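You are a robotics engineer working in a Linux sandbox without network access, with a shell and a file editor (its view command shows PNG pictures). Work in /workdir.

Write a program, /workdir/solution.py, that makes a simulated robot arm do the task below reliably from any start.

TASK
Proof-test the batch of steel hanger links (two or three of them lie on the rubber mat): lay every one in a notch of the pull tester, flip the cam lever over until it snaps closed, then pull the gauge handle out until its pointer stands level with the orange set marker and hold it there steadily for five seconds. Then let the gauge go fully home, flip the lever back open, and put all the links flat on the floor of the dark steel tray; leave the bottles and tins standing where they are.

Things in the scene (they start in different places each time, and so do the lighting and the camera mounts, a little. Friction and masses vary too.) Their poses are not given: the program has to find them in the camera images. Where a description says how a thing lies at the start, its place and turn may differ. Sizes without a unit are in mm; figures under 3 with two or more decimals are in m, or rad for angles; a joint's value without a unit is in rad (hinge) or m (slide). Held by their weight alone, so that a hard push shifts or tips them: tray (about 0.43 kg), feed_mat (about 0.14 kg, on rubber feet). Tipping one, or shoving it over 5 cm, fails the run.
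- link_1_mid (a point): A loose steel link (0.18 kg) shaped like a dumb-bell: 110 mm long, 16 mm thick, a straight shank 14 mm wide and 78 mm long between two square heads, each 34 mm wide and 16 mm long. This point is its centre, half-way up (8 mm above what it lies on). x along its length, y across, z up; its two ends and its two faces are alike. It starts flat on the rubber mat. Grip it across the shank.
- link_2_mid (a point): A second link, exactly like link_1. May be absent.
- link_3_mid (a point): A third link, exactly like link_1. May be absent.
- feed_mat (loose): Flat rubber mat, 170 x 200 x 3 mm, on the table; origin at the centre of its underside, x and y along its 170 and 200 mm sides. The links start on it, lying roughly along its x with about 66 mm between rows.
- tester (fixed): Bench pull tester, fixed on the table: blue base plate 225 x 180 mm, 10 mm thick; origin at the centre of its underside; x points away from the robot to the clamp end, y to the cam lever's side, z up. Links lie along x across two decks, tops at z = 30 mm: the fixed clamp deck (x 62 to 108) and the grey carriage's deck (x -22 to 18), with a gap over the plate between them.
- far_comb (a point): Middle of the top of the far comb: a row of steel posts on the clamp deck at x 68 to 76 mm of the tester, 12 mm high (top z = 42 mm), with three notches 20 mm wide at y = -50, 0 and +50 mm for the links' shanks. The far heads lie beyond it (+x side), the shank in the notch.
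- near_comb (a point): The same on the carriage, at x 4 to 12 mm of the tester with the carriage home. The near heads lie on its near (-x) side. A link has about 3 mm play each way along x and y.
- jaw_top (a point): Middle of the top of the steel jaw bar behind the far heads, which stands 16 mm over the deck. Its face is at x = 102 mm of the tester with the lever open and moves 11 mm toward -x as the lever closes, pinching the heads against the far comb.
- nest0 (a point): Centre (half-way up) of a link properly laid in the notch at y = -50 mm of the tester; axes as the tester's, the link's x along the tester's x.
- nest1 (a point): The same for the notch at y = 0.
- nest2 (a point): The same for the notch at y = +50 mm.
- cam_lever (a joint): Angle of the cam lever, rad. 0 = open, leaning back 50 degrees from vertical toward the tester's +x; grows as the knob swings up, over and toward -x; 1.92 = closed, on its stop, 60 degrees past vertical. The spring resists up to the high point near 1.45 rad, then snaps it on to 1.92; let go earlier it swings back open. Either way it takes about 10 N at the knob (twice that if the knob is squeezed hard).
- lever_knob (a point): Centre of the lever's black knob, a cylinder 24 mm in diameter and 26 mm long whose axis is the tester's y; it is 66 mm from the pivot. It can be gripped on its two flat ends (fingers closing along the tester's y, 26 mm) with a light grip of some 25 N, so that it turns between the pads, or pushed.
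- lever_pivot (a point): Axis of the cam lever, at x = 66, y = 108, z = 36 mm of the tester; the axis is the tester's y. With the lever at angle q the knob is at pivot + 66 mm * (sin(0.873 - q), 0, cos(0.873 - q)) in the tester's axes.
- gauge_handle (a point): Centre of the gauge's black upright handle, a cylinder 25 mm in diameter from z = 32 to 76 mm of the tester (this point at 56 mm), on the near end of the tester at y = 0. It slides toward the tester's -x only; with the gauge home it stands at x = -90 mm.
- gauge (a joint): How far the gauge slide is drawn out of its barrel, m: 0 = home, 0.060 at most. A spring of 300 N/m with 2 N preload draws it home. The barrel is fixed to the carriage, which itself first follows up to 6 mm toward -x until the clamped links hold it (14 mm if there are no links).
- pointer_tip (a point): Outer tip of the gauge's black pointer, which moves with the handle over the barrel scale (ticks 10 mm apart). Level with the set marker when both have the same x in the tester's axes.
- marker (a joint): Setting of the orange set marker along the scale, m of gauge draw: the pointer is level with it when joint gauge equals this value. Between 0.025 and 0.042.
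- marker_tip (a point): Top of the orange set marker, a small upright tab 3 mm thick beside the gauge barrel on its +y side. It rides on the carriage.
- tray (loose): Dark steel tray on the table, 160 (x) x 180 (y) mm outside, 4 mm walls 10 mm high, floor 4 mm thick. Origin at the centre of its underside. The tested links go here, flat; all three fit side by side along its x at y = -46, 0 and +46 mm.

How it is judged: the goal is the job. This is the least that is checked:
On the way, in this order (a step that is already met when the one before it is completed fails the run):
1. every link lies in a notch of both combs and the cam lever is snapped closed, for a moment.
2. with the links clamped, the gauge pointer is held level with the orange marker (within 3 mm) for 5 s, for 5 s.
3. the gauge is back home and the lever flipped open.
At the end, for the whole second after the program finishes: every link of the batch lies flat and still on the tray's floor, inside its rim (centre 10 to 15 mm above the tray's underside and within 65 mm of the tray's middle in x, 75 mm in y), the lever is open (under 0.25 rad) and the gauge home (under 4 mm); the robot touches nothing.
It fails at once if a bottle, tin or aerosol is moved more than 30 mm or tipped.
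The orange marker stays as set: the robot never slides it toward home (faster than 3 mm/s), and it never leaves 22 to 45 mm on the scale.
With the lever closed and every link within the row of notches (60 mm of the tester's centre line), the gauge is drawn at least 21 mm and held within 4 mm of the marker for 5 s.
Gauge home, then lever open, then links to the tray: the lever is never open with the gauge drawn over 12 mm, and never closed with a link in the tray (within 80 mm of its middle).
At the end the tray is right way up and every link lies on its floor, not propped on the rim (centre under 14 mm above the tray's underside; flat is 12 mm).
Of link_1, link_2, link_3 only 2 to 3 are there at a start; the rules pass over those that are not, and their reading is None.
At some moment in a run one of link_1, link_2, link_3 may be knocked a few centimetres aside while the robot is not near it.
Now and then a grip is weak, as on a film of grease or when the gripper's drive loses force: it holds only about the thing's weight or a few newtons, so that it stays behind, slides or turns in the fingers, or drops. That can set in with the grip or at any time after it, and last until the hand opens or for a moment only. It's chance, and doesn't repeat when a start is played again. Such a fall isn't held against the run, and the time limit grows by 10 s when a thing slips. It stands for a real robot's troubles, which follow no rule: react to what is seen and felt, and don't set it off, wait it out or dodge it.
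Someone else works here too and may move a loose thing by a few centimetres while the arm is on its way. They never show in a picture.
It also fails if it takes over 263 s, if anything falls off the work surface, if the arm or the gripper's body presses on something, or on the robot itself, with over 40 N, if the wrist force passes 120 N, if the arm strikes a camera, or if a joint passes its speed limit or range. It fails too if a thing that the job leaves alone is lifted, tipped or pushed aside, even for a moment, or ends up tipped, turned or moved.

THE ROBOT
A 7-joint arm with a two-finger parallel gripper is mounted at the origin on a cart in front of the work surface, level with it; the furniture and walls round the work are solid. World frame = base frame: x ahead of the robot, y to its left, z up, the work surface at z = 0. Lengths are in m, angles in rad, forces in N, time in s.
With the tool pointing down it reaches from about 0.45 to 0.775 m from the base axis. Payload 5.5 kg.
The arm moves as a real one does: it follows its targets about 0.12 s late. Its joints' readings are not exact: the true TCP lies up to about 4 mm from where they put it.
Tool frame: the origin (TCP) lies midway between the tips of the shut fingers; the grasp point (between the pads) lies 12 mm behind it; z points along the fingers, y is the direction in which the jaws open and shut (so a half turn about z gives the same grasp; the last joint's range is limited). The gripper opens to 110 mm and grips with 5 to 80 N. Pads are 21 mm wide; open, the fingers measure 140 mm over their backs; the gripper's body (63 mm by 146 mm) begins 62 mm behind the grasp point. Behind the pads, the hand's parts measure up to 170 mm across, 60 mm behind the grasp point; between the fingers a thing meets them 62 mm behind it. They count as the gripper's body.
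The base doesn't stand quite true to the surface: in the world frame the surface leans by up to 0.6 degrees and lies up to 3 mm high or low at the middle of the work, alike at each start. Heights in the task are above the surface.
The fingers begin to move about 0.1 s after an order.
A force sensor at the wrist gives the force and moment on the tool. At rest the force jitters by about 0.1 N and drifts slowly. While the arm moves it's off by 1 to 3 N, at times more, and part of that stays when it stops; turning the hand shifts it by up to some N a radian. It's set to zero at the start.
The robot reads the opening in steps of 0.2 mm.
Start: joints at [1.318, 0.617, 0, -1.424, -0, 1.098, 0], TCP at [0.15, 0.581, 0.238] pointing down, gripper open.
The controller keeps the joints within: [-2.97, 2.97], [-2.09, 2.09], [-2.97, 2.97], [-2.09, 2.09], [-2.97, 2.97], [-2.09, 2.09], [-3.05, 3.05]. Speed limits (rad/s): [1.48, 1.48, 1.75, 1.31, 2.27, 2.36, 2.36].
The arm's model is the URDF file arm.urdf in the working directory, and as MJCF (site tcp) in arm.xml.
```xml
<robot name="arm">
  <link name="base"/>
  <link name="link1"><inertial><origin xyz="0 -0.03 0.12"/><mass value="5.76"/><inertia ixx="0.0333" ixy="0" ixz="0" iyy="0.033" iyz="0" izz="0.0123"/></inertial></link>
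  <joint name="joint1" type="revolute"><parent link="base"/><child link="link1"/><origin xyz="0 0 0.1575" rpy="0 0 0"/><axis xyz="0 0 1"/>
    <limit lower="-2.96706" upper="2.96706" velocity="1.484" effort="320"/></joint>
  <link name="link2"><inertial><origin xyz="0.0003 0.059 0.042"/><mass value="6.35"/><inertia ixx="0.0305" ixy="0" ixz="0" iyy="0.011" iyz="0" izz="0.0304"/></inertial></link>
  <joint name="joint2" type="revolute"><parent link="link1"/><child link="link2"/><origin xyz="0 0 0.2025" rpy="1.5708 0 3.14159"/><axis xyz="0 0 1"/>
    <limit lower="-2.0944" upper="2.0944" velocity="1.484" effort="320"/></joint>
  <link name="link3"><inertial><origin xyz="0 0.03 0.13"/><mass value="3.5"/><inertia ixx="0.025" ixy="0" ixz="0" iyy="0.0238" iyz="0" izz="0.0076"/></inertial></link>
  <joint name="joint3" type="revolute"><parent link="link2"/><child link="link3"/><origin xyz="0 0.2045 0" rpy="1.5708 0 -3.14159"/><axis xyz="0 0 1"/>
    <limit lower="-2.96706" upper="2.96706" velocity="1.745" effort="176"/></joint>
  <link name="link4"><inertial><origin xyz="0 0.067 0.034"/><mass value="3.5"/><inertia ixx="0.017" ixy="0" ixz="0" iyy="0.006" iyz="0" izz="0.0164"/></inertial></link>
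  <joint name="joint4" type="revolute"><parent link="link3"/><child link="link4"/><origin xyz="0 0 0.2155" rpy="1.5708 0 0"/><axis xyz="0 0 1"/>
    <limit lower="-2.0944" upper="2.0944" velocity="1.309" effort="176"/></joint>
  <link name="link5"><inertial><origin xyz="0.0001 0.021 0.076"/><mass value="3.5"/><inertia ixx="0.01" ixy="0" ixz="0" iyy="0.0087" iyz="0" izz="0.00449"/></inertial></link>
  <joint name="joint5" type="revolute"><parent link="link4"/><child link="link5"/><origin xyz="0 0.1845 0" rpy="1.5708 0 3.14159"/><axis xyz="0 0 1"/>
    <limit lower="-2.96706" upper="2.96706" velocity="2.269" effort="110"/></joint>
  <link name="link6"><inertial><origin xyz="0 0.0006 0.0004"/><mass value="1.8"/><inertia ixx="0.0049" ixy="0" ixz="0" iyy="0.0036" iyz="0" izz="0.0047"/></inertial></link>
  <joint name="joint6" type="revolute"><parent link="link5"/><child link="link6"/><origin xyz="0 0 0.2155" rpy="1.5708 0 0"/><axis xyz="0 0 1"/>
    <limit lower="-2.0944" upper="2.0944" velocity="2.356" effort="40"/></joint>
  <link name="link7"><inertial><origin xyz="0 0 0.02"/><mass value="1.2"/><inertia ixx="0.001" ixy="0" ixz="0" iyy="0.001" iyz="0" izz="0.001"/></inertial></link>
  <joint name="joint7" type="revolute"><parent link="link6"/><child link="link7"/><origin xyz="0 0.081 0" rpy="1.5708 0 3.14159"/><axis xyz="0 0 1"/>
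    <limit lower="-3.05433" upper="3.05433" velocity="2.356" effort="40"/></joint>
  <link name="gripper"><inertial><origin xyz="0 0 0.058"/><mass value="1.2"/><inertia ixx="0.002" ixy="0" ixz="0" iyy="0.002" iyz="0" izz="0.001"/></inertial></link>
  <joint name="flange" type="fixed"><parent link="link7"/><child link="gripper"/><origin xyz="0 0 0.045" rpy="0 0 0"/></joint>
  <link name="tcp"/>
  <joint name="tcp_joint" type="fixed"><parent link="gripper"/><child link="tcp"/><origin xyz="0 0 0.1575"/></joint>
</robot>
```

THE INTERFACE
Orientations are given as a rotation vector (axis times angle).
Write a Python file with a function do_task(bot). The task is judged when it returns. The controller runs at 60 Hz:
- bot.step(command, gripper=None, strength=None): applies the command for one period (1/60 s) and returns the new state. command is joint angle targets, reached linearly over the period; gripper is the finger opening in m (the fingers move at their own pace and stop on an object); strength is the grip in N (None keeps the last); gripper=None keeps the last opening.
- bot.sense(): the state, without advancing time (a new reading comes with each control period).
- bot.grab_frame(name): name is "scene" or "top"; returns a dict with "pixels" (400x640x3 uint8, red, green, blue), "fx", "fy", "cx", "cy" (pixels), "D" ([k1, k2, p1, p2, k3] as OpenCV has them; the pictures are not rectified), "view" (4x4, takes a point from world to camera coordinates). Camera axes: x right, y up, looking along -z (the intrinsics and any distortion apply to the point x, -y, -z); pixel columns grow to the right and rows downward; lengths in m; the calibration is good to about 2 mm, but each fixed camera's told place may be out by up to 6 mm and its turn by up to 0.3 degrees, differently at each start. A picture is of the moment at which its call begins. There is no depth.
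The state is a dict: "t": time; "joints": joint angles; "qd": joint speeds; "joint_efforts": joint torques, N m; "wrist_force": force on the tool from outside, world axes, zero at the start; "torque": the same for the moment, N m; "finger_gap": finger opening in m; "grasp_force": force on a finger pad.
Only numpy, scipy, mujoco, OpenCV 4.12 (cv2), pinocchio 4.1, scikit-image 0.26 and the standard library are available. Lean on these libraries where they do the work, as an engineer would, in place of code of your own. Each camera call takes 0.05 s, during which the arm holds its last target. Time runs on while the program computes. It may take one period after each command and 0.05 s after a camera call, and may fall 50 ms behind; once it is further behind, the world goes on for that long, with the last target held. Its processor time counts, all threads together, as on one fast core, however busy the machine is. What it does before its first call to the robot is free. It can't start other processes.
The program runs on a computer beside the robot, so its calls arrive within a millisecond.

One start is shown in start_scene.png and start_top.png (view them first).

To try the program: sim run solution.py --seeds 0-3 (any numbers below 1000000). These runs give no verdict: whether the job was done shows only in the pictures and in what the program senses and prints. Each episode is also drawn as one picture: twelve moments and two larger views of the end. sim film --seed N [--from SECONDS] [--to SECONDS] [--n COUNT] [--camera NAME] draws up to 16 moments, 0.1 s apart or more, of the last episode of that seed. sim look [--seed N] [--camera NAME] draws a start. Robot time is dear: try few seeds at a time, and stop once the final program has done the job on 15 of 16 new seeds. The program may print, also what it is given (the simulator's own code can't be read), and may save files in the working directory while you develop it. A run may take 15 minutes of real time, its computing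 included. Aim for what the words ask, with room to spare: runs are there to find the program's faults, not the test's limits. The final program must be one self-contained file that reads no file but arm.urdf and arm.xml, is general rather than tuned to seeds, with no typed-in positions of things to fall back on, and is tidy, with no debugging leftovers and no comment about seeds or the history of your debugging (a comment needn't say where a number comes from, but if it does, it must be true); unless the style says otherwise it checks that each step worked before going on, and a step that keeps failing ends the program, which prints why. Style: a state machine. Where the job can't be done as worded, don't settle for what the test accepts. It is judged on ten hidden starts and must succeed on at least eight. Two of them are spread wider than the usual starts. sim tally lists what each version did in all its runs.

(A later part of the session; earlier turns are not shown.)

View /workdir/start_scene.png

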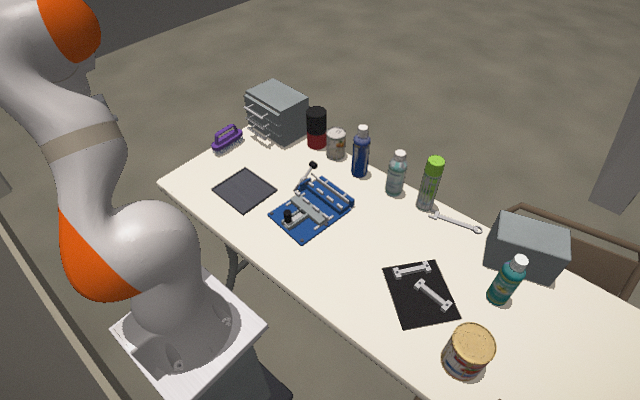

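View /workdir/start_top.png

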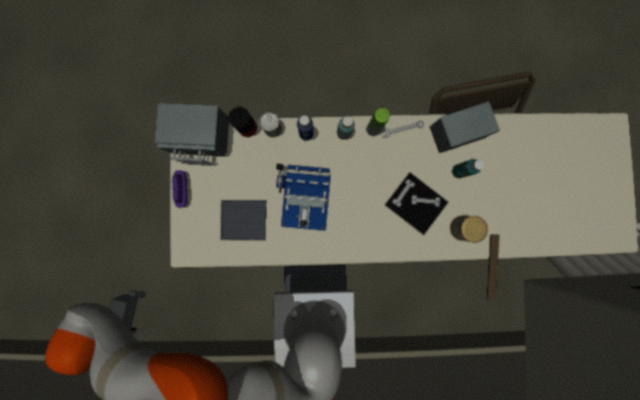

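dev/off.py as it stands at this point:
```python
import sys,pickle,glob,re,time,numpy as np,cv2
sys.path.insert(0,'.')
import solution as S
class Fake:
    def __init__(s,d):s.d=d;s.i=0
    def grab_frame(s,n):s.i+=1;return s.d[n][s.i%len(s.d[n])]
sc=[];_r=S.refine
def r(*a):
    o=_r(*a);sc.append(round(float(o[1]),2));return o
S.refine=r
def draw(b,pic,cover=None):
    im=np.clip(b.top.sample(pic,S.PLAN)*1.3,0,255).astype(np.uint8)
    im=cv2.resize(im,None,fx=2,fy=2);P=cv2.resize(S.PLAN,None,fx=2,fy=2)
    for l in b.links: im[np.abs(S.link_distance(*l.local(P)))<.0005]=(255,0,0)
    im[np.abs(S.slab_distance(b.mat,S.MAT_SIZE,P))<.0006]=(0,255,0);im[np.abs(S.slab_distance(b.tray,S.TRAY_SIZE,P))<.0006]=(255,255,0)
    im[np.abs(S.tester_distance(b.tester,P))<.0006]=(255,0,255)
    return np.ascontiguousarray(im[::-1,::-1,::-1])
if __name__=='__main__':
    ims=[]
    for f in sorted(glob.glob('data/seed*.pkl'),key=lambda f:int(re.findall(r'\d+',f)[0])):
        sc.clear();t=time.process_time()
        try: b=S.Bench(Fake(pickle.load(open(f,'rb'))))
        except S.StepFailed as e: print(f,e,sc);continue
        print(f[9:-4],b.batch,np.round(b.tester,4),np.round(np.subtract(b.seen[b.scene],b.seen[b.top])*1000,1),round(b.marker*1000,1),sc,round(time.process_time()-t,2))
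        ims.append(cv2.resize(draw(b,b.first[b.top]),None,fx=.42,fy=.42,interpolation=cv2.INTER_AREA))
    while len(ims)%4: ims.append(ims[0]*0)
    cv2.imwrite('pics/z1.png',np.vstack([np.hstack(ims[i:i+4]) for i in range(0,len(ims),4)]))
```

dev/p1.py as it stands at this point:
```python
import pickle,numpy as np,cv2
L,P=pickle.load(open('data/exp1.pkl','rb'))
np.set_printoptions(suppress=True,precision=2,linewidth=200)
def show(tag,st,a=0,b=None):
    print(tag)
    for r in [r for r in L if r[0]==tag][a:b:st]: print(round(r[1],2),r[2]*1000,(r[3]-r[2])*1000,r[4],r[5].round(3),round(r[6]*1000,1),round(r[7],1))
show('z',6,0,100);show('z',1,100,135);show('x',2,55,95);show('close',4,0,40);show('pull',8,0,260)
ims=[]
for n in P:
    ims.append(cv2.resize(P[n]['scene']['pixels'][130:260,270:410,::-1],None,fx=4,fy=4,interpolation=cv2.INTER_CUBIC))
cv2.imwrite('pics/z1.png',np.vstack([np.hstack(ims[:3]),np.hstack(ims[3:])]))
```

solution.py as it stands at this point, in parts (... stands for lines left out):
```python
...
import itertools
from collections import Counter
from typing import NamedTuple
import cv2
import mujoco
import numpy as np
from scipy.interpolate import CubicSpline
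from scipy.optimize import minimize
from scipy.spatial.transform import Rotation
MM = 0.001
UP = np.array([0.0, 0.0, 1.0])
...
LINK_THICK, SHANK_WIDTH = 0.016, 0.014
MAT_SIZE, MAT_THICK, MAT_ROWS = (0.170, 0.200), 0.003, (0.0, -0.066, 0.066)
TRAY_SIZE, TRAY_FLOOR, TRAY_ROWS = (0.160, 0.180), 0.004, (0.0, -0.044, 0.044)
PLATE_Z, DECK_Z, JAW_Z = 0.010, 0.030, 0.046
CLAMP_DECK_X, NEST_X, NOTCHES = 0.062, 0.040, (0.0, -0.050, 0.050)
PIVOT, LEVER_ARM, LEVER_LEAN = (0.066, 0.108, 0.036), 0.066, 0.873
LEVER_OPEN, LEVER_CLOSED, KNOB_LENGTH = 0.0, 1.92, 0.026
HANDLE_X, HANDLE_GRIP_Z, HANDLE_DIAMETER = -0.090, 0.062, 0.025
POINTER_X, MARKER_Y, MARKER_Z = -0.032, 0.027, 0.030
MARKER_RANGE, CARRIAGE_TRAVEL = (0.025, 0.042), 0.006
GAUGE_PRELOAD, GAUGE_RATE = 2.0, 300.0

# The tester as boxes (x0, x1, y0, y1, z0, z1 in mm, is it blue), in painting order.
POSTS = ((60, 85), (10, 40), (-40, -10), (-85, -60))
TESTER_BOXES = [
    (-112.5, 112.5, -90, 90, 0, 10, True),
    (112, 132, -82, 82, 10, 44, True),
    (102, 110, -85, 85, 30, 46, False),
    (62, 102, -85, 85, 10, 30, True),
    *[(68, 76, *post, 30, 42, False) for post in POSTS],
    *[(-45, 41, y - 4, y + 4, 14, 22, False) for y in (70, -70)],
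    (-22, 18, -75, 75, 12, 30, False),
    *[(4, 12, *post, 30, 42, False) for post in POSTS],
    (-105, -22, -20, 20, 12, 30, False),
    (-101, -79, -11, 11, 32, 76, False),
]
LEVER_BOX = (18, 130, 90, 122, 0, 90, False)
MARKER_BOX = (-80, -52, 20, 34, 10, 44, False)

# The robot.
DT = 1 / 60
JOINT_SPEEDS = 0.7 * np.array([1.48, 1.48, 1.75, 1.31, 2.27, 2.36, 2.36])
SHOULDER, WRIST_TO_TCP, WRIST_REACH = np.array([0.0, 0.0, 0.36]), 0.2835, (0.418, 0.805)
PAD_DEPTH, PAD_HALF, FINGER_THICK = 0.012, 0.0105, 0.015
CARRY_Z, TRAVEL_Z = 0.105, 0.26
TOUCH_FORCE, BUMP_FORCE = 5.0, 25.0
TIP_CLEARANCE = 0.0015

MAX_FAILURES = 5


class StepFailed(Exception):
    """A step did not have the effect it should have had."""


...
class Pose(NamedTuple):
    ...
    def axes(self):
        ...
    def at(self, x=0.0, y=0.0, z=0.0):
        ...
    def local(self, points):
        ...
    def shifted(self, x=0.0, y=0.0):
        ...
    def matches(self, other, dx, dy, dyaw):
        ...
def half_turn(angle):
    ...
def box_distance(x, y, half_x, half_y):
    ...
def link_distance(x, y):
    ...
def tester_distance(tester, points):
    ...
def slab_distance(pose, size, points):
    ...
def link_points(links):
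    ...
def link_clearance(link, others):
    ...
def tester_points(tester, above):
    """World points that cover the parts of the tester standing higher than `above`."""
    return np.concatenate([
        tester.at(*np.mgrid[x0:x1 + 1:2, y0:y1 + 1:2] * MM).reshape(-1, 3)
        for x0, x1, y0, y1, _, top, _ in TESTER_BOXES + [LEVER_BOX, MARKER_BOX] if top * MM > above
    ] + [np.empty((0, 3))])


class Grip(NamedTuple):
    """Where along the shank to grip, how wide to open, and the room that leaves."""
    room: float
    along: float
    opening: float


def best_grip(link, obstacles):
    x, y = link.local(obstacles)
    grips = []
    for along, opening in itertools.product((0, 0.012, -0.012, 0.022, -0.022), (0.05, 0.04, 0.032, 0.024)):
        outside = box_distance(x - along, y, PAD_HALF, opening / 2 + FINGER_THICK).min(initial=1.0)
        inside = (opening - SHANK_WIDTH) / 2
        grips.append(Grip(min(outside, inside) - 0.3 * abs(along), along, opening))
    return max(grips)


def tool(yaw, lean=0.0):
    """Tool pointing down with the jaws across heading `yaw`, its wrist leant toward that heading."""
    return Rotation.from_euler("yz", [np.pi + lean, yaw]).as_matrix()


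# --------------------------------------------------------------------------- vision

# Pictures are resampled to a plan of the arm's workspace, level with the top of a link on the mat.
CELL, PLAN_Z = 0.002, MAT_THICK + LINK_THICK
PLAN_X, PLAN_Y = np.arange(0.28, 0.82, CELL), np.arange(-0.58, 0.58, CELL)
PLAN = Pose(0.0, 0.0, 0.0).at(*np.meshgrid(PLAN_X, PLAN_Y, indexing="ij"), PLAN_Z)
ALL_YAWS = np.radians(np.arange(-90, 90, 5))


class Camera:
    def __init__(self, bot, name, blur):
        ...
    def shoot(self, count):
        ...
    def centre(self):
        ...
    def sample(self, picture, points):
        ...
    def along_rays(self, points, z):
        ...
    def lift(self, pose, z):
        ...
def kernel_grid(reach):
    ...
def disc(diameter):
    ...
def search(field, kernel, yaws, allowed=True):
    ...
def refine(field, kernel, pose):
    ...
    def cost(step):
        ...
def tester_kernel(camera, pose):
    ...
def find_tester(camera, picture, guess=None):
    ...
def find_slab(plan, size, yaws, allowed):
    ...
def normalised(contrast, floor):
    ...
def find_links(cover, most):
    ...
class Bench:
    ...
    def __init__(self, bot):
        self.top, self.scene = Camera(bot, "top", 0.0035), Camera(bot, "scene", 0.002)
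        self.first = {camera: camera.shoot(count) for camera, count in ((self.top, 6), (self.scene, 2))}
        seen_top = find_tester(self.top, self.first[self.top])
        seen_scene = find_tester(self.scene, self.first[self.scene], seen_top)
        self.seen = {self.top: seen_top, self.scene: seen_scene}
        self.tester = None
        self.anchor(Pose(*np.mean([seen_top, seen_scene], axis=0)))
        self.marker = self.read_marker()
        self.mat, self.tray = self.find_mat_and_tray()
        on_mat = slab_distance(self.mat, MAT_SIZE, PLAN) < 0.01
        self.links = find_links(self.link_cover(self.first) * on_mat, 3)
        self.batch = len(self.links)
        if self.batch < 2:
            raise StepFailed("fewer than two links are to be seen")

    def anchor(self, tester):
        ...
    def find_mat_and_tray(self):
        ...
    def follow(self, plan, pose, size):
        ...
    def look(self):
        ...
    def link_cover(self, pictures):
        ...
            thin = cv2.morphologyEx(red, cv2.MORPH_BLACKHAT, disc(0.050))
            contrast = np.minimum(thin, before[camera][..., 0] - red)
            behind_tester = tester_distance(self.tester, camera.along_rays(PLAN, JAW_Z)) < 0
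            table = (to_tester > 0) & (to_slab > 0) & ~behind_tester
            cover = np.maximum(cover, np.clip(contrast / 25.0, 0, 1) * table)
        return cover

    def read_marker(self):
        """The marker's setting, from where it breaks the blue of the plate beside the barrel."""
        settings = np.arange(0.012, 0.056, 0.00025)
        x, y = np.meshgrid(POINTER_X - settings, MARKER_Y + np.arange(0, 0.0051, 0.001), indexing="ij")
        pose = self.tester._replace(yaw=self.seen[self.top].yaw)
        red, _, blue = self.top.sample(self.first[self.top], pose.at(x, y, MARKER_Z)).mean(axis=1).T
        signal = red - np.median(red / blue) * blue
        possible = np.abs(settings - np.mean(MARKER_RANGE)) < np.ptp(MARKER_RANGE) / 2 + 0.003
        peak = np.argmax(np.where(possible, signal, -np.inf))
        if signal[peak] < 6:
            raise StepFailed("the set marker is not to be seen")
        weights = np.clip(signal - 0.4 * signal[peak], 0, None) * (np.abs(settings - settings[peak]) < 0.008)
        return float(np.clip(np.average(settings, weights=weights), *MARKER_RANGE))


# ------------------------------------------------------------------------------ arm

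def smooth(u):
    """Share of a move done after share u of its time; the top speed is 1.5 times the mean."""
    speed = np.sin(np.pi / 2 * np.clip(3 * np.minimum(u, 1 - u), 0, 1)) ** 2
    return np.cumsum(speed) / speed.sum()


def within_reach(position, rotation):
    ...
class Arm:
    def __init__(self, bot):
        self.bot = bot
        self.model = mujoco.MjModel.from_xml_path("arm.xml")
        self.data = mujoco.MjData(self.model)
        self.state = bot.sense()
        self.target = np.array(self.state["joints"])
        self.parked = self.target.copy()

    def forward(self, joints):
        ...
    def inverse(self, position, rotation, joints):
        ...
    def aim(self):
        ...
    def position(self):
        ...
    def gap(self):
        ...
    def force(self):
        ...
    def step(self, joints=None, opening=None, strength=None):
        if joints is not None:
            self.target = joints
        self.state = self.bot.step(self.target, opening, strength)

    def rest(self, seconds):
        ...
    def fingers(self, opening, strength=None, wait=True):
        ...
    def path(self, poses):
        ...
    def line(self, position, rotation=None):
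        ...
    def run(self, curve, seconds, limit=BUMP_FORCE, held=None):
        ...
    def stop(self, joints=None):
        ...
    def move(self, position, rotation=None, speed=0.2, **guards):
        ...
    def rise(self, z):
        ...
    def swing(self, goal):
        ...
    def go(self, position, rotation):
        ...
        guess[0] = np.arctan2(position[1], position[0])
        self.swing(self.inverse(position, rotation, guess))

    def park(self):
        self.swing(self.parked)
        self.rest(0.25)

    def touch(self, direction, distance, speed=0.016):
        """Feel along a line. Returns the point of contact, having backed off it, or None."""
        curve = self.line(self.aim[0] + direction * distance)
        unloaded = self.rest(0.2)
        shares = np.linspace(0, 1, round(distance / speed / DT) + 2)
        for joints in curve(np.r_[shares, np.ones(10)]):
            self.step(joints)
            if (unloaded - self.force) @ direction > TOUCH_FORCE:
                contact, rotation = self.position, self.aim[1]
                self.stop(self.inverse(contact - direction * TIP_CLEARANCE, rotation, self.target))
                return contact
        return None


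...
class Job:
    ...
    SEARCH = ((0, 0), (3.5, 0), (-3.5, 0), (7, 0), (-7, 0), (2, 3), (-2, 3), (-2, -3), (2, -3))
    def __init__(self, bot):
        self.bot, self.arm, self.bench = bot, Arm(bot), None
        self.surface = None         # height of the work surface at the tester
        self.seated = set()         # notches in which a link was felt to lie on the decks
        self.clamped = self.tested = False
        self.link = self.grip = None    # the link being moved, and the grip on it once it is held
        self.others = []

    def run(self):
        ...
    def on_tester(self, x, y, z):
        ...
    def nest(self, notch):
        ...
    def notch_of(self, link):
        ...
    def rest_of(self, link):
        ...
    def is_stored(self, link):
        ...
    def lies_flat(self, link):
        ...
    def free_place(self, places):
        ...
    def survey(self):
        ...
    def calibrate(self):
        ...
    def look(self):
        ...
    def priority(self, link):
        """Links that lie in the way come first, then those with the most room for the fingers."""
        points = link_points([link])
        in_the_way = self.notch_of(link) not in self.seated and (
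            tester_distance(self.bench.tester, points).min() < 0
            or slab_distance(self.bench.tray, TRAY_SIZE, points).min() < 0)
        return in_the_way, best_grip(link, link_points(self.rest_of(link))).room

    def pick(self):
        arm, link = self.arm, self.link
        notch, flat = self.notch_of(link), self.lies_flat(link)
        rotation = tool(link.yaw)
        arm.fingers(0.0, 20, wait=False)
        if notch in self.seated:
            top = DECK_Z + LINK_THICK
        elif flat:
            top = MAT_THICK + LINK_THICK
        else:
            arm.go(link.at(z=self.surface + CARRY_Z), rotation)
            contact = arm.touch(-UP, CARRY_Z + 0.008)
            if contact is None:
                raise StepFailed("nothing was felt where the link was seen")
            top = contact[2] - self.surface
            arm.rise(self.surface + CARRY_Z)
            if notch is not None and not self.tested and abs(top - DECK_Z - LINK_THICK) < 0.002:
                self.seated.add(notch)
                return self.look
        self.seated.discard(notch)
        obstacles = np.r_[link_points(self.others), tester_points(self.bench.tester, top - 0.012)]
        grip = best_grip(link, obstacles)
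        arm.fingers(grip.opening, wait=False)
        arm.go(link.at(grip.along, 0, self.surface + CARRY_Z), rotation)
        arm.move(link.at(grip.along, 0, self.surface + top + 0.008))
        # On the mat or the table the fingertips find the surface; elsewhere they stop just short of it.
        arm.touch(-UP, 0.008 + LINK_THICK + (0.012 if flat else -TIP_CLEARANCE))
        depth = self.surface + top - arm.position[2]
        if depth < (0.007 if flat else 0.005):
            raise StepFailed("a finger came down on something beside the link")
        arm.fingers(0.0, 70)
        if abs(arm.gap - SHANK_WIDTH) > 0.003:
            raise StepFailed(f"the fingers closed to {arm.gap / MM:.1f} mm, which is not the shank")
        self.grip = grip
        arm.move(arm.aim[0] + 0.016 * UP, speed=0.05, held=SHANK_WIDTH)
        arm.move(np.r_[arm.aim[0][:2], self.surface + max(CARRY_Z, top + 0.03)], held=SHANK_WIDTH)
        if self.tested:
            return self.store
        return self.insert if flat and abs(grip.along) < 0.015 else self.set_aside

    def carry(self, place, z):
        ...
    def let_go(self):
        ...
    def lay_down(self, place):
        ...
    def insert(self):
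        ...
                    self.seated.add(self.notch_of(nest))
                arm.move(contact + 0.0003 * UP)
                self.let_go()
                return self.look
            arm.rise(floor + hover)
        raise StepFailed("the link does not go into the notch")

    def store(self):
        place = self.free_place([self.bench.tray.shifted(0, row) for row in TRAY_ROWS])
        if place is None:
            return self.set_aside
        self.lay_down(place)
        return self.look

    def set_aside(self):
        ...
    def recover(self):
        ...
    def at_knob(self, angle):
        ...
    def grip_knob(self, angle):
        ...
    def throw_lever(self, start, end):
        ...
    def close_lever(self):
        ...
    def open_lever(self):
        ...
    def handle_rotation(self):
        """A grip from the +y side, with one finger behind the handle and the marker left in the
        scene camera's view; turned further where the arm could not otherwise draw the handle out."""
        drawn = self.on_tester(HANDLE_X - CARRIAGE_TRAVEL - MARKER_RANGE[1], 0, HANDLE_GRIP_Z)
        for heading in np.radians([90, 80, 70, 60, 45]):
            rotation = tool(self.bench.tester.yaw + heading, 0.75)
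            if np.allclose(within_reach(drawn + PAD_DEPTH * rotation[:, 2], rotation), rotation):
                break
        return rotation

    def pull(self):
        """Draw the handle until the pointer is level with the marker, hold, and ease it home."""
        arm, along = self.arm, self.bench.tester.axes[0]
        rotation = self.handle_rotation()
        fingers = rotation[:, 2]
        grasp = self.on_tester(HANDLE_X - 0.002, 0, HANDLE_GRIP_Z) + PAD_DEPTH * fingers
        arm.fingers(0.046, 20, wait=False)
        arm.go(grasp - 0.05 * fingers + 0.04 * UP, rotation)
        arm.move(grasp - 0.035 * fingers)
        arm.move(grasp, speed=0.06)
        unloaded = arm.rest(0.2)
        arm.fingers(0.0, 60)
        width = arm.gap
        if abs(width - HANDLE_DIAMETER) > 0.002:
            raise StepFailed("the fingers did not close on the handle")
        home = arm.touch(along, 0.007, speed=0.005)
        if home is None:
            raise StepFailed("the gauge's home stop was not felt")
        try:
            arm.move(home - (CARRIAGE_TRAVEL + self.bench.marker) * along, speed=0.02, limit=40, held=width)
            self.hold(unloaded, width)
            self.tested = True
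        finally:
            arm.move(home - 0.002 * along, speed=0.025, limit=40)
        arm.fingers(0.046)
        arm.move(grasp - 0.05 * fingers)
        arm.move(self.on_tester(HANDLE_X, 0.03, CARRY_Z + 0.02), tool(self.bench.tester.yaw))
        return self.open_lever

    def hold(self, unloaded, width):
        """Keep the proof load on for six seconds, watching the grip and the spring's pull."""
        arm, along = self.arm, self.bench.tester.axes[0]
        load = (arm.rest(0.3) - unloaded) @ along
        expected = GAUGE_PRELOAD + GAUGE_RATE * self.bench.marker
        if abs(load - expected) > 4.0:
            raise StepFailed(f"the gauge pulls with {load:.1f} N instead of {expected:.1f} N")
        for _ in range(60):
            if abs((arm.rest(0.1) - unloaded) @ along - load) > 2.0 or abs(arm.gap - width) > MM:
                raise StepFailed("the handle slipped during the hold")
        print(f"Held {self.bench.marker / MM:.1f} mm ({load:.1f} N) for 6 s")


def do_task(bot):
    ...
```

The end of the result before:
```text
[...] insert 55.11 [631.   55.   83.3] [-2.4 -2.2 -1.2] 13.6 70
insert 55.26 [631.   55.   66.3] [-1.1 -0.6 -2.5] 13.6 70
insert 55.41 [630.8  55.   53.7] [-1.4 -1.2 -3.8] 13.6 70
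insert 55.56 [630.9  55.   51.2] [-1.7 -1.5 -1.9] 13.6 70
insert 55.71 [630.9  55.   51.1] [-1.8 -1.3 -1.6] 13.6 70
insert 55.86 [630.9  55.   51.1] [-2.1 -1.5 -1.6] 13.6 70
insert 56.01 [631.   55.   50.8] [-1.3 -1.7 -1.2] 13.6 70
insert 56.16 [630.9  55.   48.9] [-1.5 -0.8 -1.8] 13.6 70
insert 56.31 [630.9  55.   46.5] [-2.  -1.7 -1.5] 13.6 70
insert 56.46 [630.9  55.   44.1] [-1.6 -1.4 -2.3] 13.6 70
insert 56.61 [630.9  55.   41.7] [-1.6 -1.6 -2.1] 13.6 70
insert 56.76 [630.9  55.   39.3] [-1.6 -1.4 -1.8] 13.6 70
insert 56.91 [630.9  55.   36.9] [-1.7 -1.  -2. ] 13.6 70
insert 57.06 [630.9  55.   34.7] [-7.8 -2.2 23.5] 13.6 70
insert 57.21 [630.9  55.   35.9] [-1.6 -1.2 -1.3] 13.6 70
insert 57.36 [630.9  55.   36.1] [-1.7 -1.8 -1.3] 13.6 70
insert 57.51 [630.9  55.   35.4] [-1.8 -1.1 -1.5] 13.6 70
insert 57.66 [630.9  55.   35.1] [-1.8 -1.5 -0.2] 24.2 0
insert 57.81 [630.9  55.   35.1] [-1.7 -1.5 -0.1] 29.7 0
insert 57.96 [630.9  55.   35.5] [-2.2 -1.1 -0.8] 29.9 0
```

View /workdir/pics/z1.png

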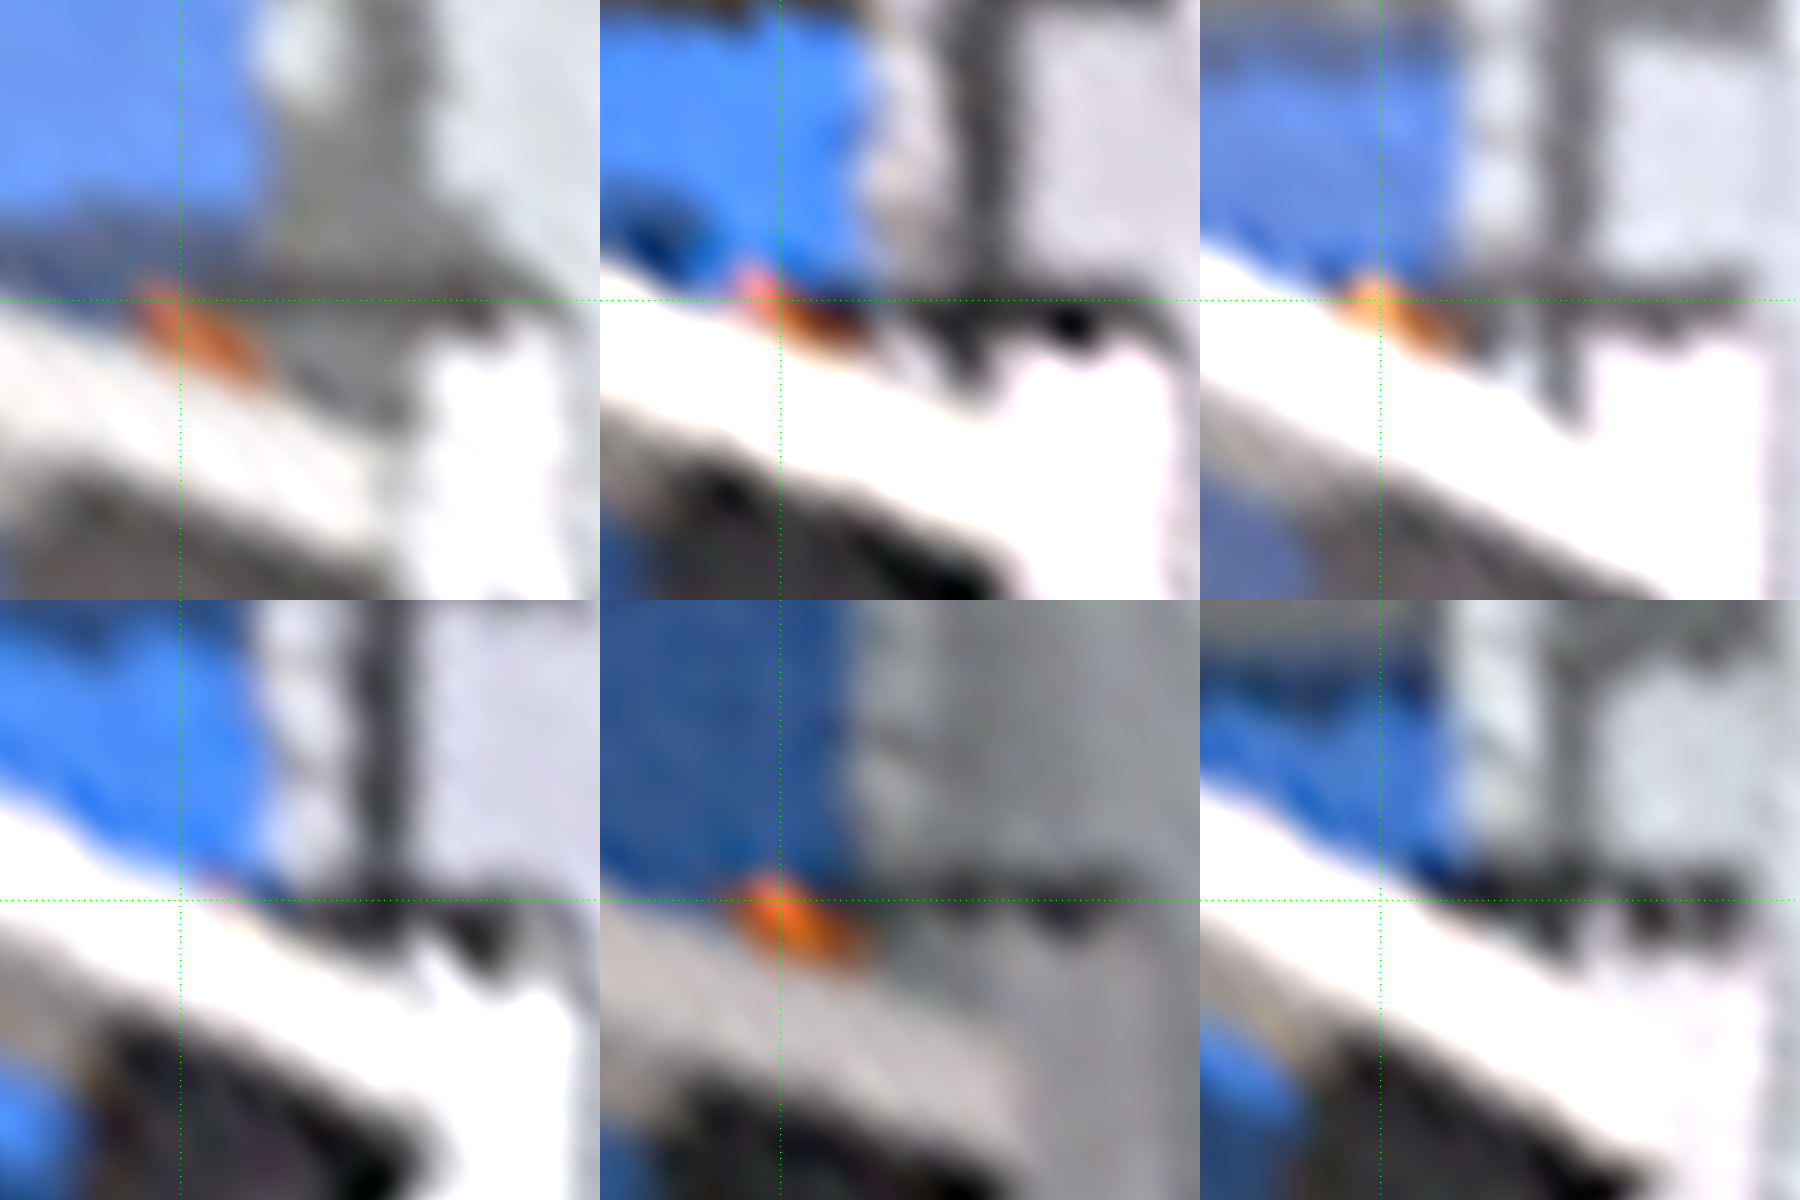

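```bash
cd /workdir; cp solution.py dev/v_a.py; python - <<'E'
s=open('solution.py').read()
def rep(a,b,n=1):
    global s
    assert s.count(a)==n,(s.count(a),a)
    s=s.replace(a,b)
def between(a,b,new):
    global s
    i=s.index(a);j=s.index(b,i);s=s[:i]+new+s[j:]
rep("-0.090, 0.062, 0.025","-0.090, 0.056, 0.025")
rep("CARRY_Z, TRAVEL_Z = 0.105, 0.26\nTOUCH_FORCE, BUMP_FORCE = 5.0, 25.0\n","CARRY_Z, OVER_CLUTTER_Z, TRAVEL_Z = 0.105, 0.16, 0.26\nTOUCH_FORCE, BUMP_FORCE, LINK_GRIP = 5.0, 25.0, 70.0\n")
rep("TIP_CLEARANCE = 0.0015\n","TIP_CLEARANCE = 0.0015\nLEANS = (0.0, 0.3, -0.3, 0.6, -0.6)\n")
between("class Grip(","def tool(",'''class Grip(NamedTuple):
    """The room the fingers have, where along the shank they grip, their opening and their lean."""
    room: float
    along: float
    opening: float
    lean: float = 0.0


def best_grip(link, obstacles):
    x, y = link.local(obstacles)
    grips = []
    for along, opening in itertools.product((0, 0.012, -0.012, 0.022, -0.022), (0.05, 0.04, 0.032, 0.024)):
        outside = box_distance(x - along, y, PAD_HALF, opening / 2 + FINGER_THICK).min(initial=1.0)
        grips.append(Grip(min(outside, (opening - SHANK_WIDTH) / 2), along, opening))
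    return max(grips, key=lambda grip: grip.room if grip.along == 0 else min(grip.room, 0.008) - 0.3 * abs(grip.along))


def hand_points(position, rotation):
    """World points that fill the gripper's body and the wrist, with a margin, for this tool pose."""
    body = np.mgrid[-40:41:8, -80:81:8, -146:-65:10].reshape(3, -1)
    wrist = np.mgrid[-56:57:8, -56:57:8, -236:-155:20].reshape(3, -1)
    return position + (rotation @ np.c_[body, wrist] * MM).T


''')
rep('''        self.mat, self.tray = self.find_mat_and_tray()
''','''        self.mat, self.tray = self.first_mat, self.first_tray = self.find_mat_and_tray()
''')
rep('''    def read_marker(self):''','''    def clutter(self, points):
        """How many of the points may lie in a bottle, a tin or the like: those through which
        neither camera saw bare table, or a part of the job, at the start."""
        points, evidence = points[None], []
        for camera, picture in self.first.items():
            table = np.median(camera.sample(picture, PLAN[50:-50:5, 50:-50:5]), axis=(0, 1))
            strange = np.abs(np.log((np.abs(camera.sample(picture, points)) + 8) / (table + 8))).max(axis=2)
            evidence.append(np.clip((strange - 0.2) / 0.5, 0, 1))
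        ground = self.top.along_rays(points, 0.0)
        job = np.min([slab_distance(self.first_mat, MAT_SIZE, ground), slab_distance(self.first_tray, TRAY_SIZE, ground),
                      tester_distance(self.tester, ground)], axis=0) < 0.012
        return np.sum(np.min(evidence, axis=0) * ~job)

    def read_marker(self):''')
rep('''        return float(np.clip(np.average(settings, weights=weights), *MARKER_RANGE))
''','''        return float(np.clip(np.average(settings, weights=weights), *MARKER_RANGE))

    def read_marker_drawn(self):
        """The marker's setting as the scene camera sees it with the handle drawn; None if hidden."""
        settings = self.marker + np.arange(-0.008, 0.0081, 0.0005)
        x, y = np.meshgrid(POINTER_X - CARRIAGE_TRAVEL - settings, MARKER_Y + np.arange(-0.002, 0.0041, 0.0005),
                           indexing="ij")
        pose = self.tester._replace(yaw=self.seen[self.scene].yaw)
        red, _, blue = np.moveaxis(self.scene.sample(self.scene.shoot(3), pose.at(x, y, MARKER_Z)), -1, 0)
        orange = np.clip((red - blue) / (red + blue + 10) - 0.15, 0, None).sum(axis=1)
        return np.average(settings, weights=orange) if orange.sum() > 3 else None
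''')
# arm: remember the weakest grip
rep('''        self.parked = self.target.copy()
''','''        self.parked = self.target.copy()
        self.weakest_grip = np.inf
''')
rep('''        self.state = self.bot.step(self.target, opening, strength)
''','''        self.state = self.bot.step(self.target, opening, strength)
        self.weakest_grip = min(self.weakest_grip, self.state["grasp_force"])
''')
rep('''    def touch(self, direction, distance, speed=0.016):''','''    def touch(self, direction, distance, speed=0.015):''')
rep('''        self.others = []
''','''        self.others = []
        self.blocked_leans = set()      # leans at which the hand met something on its way to the link
''')
between("    def pick(self):","    def store(self):",'''    def feel_top(self, link):
        """The height of the link's top, by touch."""
        arm = self.arm
        arm.fingers(0.0, 20, wait=False)
        arm.go(link.at(z=self.surface + CARRY_Z), tool(link.yaw))
        contact = arm.touch(-UP, CARRY_Z + 0.008)
        if contact is None:
            raise StepFailed("nothing was felt where the link was seen")
        arm.rise(self.surface + CARRY_Z)
        return contact[2] - self.surface

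    def choose_lean(self, link, tip):
        """The lean that keeps the hand furthest from the clutter, and whether it may still touch some."""
        leans = [lean for lean in LEANS if lean not in self.blocked_leans] or LEANS
        if slab_distance(self.bench.mat, MAT_SIZE, link.at()) < -0.02 and not self.blocked_leans:
            leans = [0.0]
        clutter = {lean: self.bench.clutter(hand_points(tip, tool(link.yaw, lean))) for lean in leans}
        lean = min(leans, key=lambda lean: clutter[lean] + 10 * abs(lean))
        return lean, clutter[lean] > 2 or lean != 0

    def pick(self):
        arm, link = self.arm, self.link
        notch, flat = self.notch_of(link), self.lies_flat(link)
        if notch in self.seated:
            link, top = self.nest(notch).shifted(-0.002), DECK_Z + LINK_THICK
        elif flat:
            top = MAT_THICK + LINK_THICK
        else:
            top = self.feel_top(link)
            if notch is not None and not self.tested and abs(top - DECK_Z - LINK_THICK) < 0.002:
                self.seated.add(notch)
                return self.look
        self.seated.discard(notch)
        grip = best_grip(link, np.r_[link_points(self.others), tester_points(self.bench.tester, top - 0.012)])
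        grip = self.reach_for(link, grip, top, flat)
        arm.fingers(0.0, LINK_GRIP)
        if abs(arm.gap - SHANK_WIDTH) > 0.003:
            raise StepFailed(f"the fingers closed to {arm.gap / MM:.1f} mm, which is not the shank")
        self.grip, arm.weakest_grip = grip, LINK_GRIP
        self.blocked_leans.clear()
        arm.move(arm.aim[0] + 0.016 * UP, speed=0.05, held=SHANK_WIDTH)
        arm.move(np.r_[arm.aim[0][:2], self.surface + max(CARRY_Z, top + 0.03)], held=SHANK_WIDTH)
        if grip.lean != 0:
            return self.set_aside
        if self.tested:
            return self.store
        return self.insert if flat and abs(grip.along) < 0.015 else self.set_aside

    def reach_for(self, link, grip, top, flat):
        """Bring the open fingers down astride the shank, feeling the way near clutter."""
        arm = self.arm
        start = link.at(grip.along, 0, self.surface + top + 0.008)
        lean, cramped = self.choose_lean(link, start - 0.022 * UP) if flat else (0.0, False)
        corner = PAD_HALF * abs(np.sin(lean))
        arm.fingers(grip.opening, 20, wait=False)
        arm.go(np.r_[start[:2], self.surface + (OVER_CLUTTER_Z if cramped else CARRY_Z)], tool(link.yaw, lean))
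        if not cramped:
            arm.move(start)
        # On the mat or the table the fingertips find the surface; elsewhere they stop just short of it.
        lowest = self.surface + top - LINK_THICK + (-0.012 if flat else TIP_CLEARANCE)
        arm.touch(-UP, arm.aim[0][2] - lowest, speed=0.012 if cramped else 0.015)
        depth = self.surface + top - (arm.position[2] - corner)
        if depth < 0.006:
            if cramped:
                self.blocked_leans.add(lean)
            raise StepFailed("the hand came down on something beside the link")
        return grip._replace(lean=lean)

    @property
    def grip_faltered(self):
        """Whether the grip has been weak, so that the link may have slid or turned in it."""
        return self.arm.weakest_grip < 0.7 * LINK_GRIP

    def carry(self, place, z):
        """Bring the held link over a place and down to height z; less far down if it may hang low."""
        position = place.at(self.grip.along, 0, self.surface + CARRY_Z)
        self.arm.move(position, tool(place.yaw, self.grip.lean), held=SHANK_WIDTH)
        z += TIP_CLEARANCE + (0.025 if self.grip_faltered else 0.0)
        self.arm.move(np.r_[position[:2], self.surface + z], speed=0.12, held=SHANK_WIDTH)

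    def lower(self, z):
        """Feel the held link down, to height z at most. Returns the tool's place at contact, or None."""
        return self.arm.touch(-UP, self.arm.aim[0][2] - self.surface - z)

    def let_go(self, contact):
        if contact is not None:
            self.arm.move(contact + 0.0003 * UP)
        self.arm.fingers(0.030)
        self.grip = None
        self.arm.rise(self.surface + CARRY_Z)
        if contact is None:
            raise StepFailed("the link was not felt to touch down")

    def lay_down(self, place):
        self.carry(place, 0.022)
        contact = self.lower(-0.008)
        if contact is not None and contact[2] > self.surface + 0.012:
            self.arm.fingers(0.0, 12)       # one end is down first: a light grip lets the link turn level
            contact = self.lower(-0.008)
        self.let_go(contact)

    def insert(self):
        """Lower the link into a free notch, trying nearby when it comes to rest on a comb."""
        arm = self.arm
        nest = self.free_place([self.nest(notch) for notch in NOTCHES])
        if nest is None:
            return self.set_aside
        hover = JAW_Z + 0.003
        self.carry(nest, hover)
        for dx, dy in self.SEARCH:
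            if dx or dy:
                arm.rise(self.surface + hover + TIP_CLEARANCE)
                arm.move(nest.at(self.grip.along + dx * MM, dy * MM, arm.aim[0][2]), held=SHANK_WIDTH)
            contact = self.lower(DECK_Z - 0.0015)
            height = 0.0 if contact is None else contact[2] - self.surface - TIP_CLEARANCE - DECK_Z
            if height < 0.005:
                self.let_go(contact)
                if abs(height) < 0.002:
                    self.seated.add(self.notch_of(nest))
                return self.look
            if self.grip_faltered or height < 0.010:
                raise StepFailed("the link has shifted in the fingers")
        raise StepFailed("the link does not go into the notch")

''')
rep("rotation = tool(self.bench.tester.yaw + heading, 0.75)","rotation = tool(self.bench.tester.yaw + heading, 0.9)")
rep('''            arm.move(home - (CARRIAGE_TRAVEL + self.bench.marker) * along, speed=0.02, limit=40, held=width)
            self.hold(unloaded, width)
''','''            setting = self.bench.marker
            arm.move(home - (CARRIAGE_TRAVEL + setting) * along, speed=0.02, limit=40, held=width)
            arm.rest(0.2)
            second = self.bench.read_marker_drawn()
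            if second is not None:
                # Split the difference between the cameras, but stay within 1 mm of the sharper one.
                setting = second + np.clip((setting - second) / 2, -MM, MM)
                arm.move(home - (CARRIAGE_TRAVEL + setting) * along, speed=0.02, held=width)
            self.hold(setting, unloaded, width)
''')
rep("def hold(self, unloaded, width)","def hold(self, setting, unloaded, width)")
rep("GAUGE_RATE * self.bench.marker","GAUGE_RATE * setting")
rep('Held {self.bench.marker / MM:.1f} mm','Held the gauge at {setting / MM:.1f} mm')
open('solution.py','w').write(s)
E
cat > dev/p4.py <<'E'
import sys;sys.path.insert(0,'dev')
from off import *
np.set_printoptions(suppress=True,precision=1,linewidth=200)
ims=[]
for f in sorted(glob.glob('data/seed*.pkl'),key=lambda f:int(re.findall(r'\d+',f)[0])):
    b=S.Bench(Fake(pickle.load(open(f,'rb'))))
    c=lambda p,l=0:round(float(b.clutter(S.hand_points(p.at(z=.005),S.tool(p.yaw,l)))),1)
    print(f[9:-4],[c(l) for l in b.links],[c(b.tray.shifted(0,r)) for r in S.TRAY_ROWS],[c(b.mat.shifted(0,r)) for r in S.MAT_ROWS])
    if f[9:-4]=='11':
        p=S.Pose(.657-.0048+b.top.shift[0],.304-.0029+b.top.shift[1],-.994);print('  knocked',[c(p,l) for l in S.LEANS])
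    if f[9:-4] in('11','106','123','8','129','103'):
        P=S.PLAN[::2,::2].copy();P[...,2]=.09
        m=np.array([[0]*P.shape[1]]*P.shape[0],float)
        import types;_s=np.sum
        S.np.sum=lambda a:a;m=b.clutter(P.reshape(-1,3)).reshape(P.shape[:2]);S.np.sum=_s
        im=np.clip(b.top.sample(b.first[b.top],P),0,255);im[...,0]=np.maximum(im[...,0],m*255);im[...,1]*=1-m
        ims.append(cv2.resize(im[::-1,::-1,::-1].astype(np.uint8),None,fx=3,fy=3))
cv2.imwrite('pics/z1.png',np.vstack([np.hstack(ims[i:i+2]) for i in(0,2,4)]))
E
python dev/p4.py
```

View /workdir/pics/z1.png

```text
0 [0.0, 0.0] [0.0, 0.0, 0.0] [0.0, 0.0, 0.0]
1 [0.0, 0.0, 0.0] [0.9, 0.0, 21.7] [0.0, 0.0, 0.0]
2 [0.0, 0.0, 0.0] [2.8, 0.0, 519.8] [0.0, 0.0, 0.0]
3 [77.1, 0.0, 0.0] [0.0, 0.0, 0.0] [0.0, 83.1, 0.0]
4 [0.0, 0.0] [36.6, 1.6, 146.2] [0.0, 0.0, 0.0]
5 [543.8, 0.0, 0.0] [0.0, 0.0, 0.0] [0.0, 0.0, 466.8]
6 [0.0, 0.0, 0.0] [0.0, 2.4, 0.0] [0.0, 0.0, 0.0]
7 [0.0, 31.4, 0.4] [0.0, 0.0, 3.8] [4.0, 37.6, 0.0]
8 [1.3, 0.0] [0.1, 51.6, 0.0] [0.0, 0.0, 185.4]
Traceback (most recent call last):
  File "/workdir/dev/p4.py", line 15, in <module>
    S.np.sum=lambda a:a;m=b.clutter(P.reshape(-1,3)).reshape(P.shape[:2]);S.np.sum=_s
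                          ~~~~~~~~~^^^^^^^^^^^^^^^^^
  File "/workdir/solution.py", line 402, in clutter
    strange = np.abs(np.log((np.abs(camera.sample(picture, points)) + 8) / (table + 8))).max(axis=2)
                                    ~~~~~~~~~~~~~^^^^^^^^^^^^^^^^^
  File "/workdir/solution.py", line 206, in sample
    return cv2.remap(picture, u.astype(np.float32), v.astype(np.float32), cv2.INTER_CUBIC)
           ~~~~~~~~~^^^^^^^^^^^^^^^^^^^^^^^^^^^^^^^^^^^^^^^^^^^^^^^^^^^^^^^^^^^^^^^^^^^^^^
cv2.error: OpenCV(4.12.0) /io/opencv/modules/imgproc/src/imgwarp.cpp:1713: error: (-215:Assertion failed) dst.cols < SHRT_MAX && dst.rows < SHRT_MAX && src.cols < SHRT_MAX && src.rows < SHRT_MAX in function 'remap'
```

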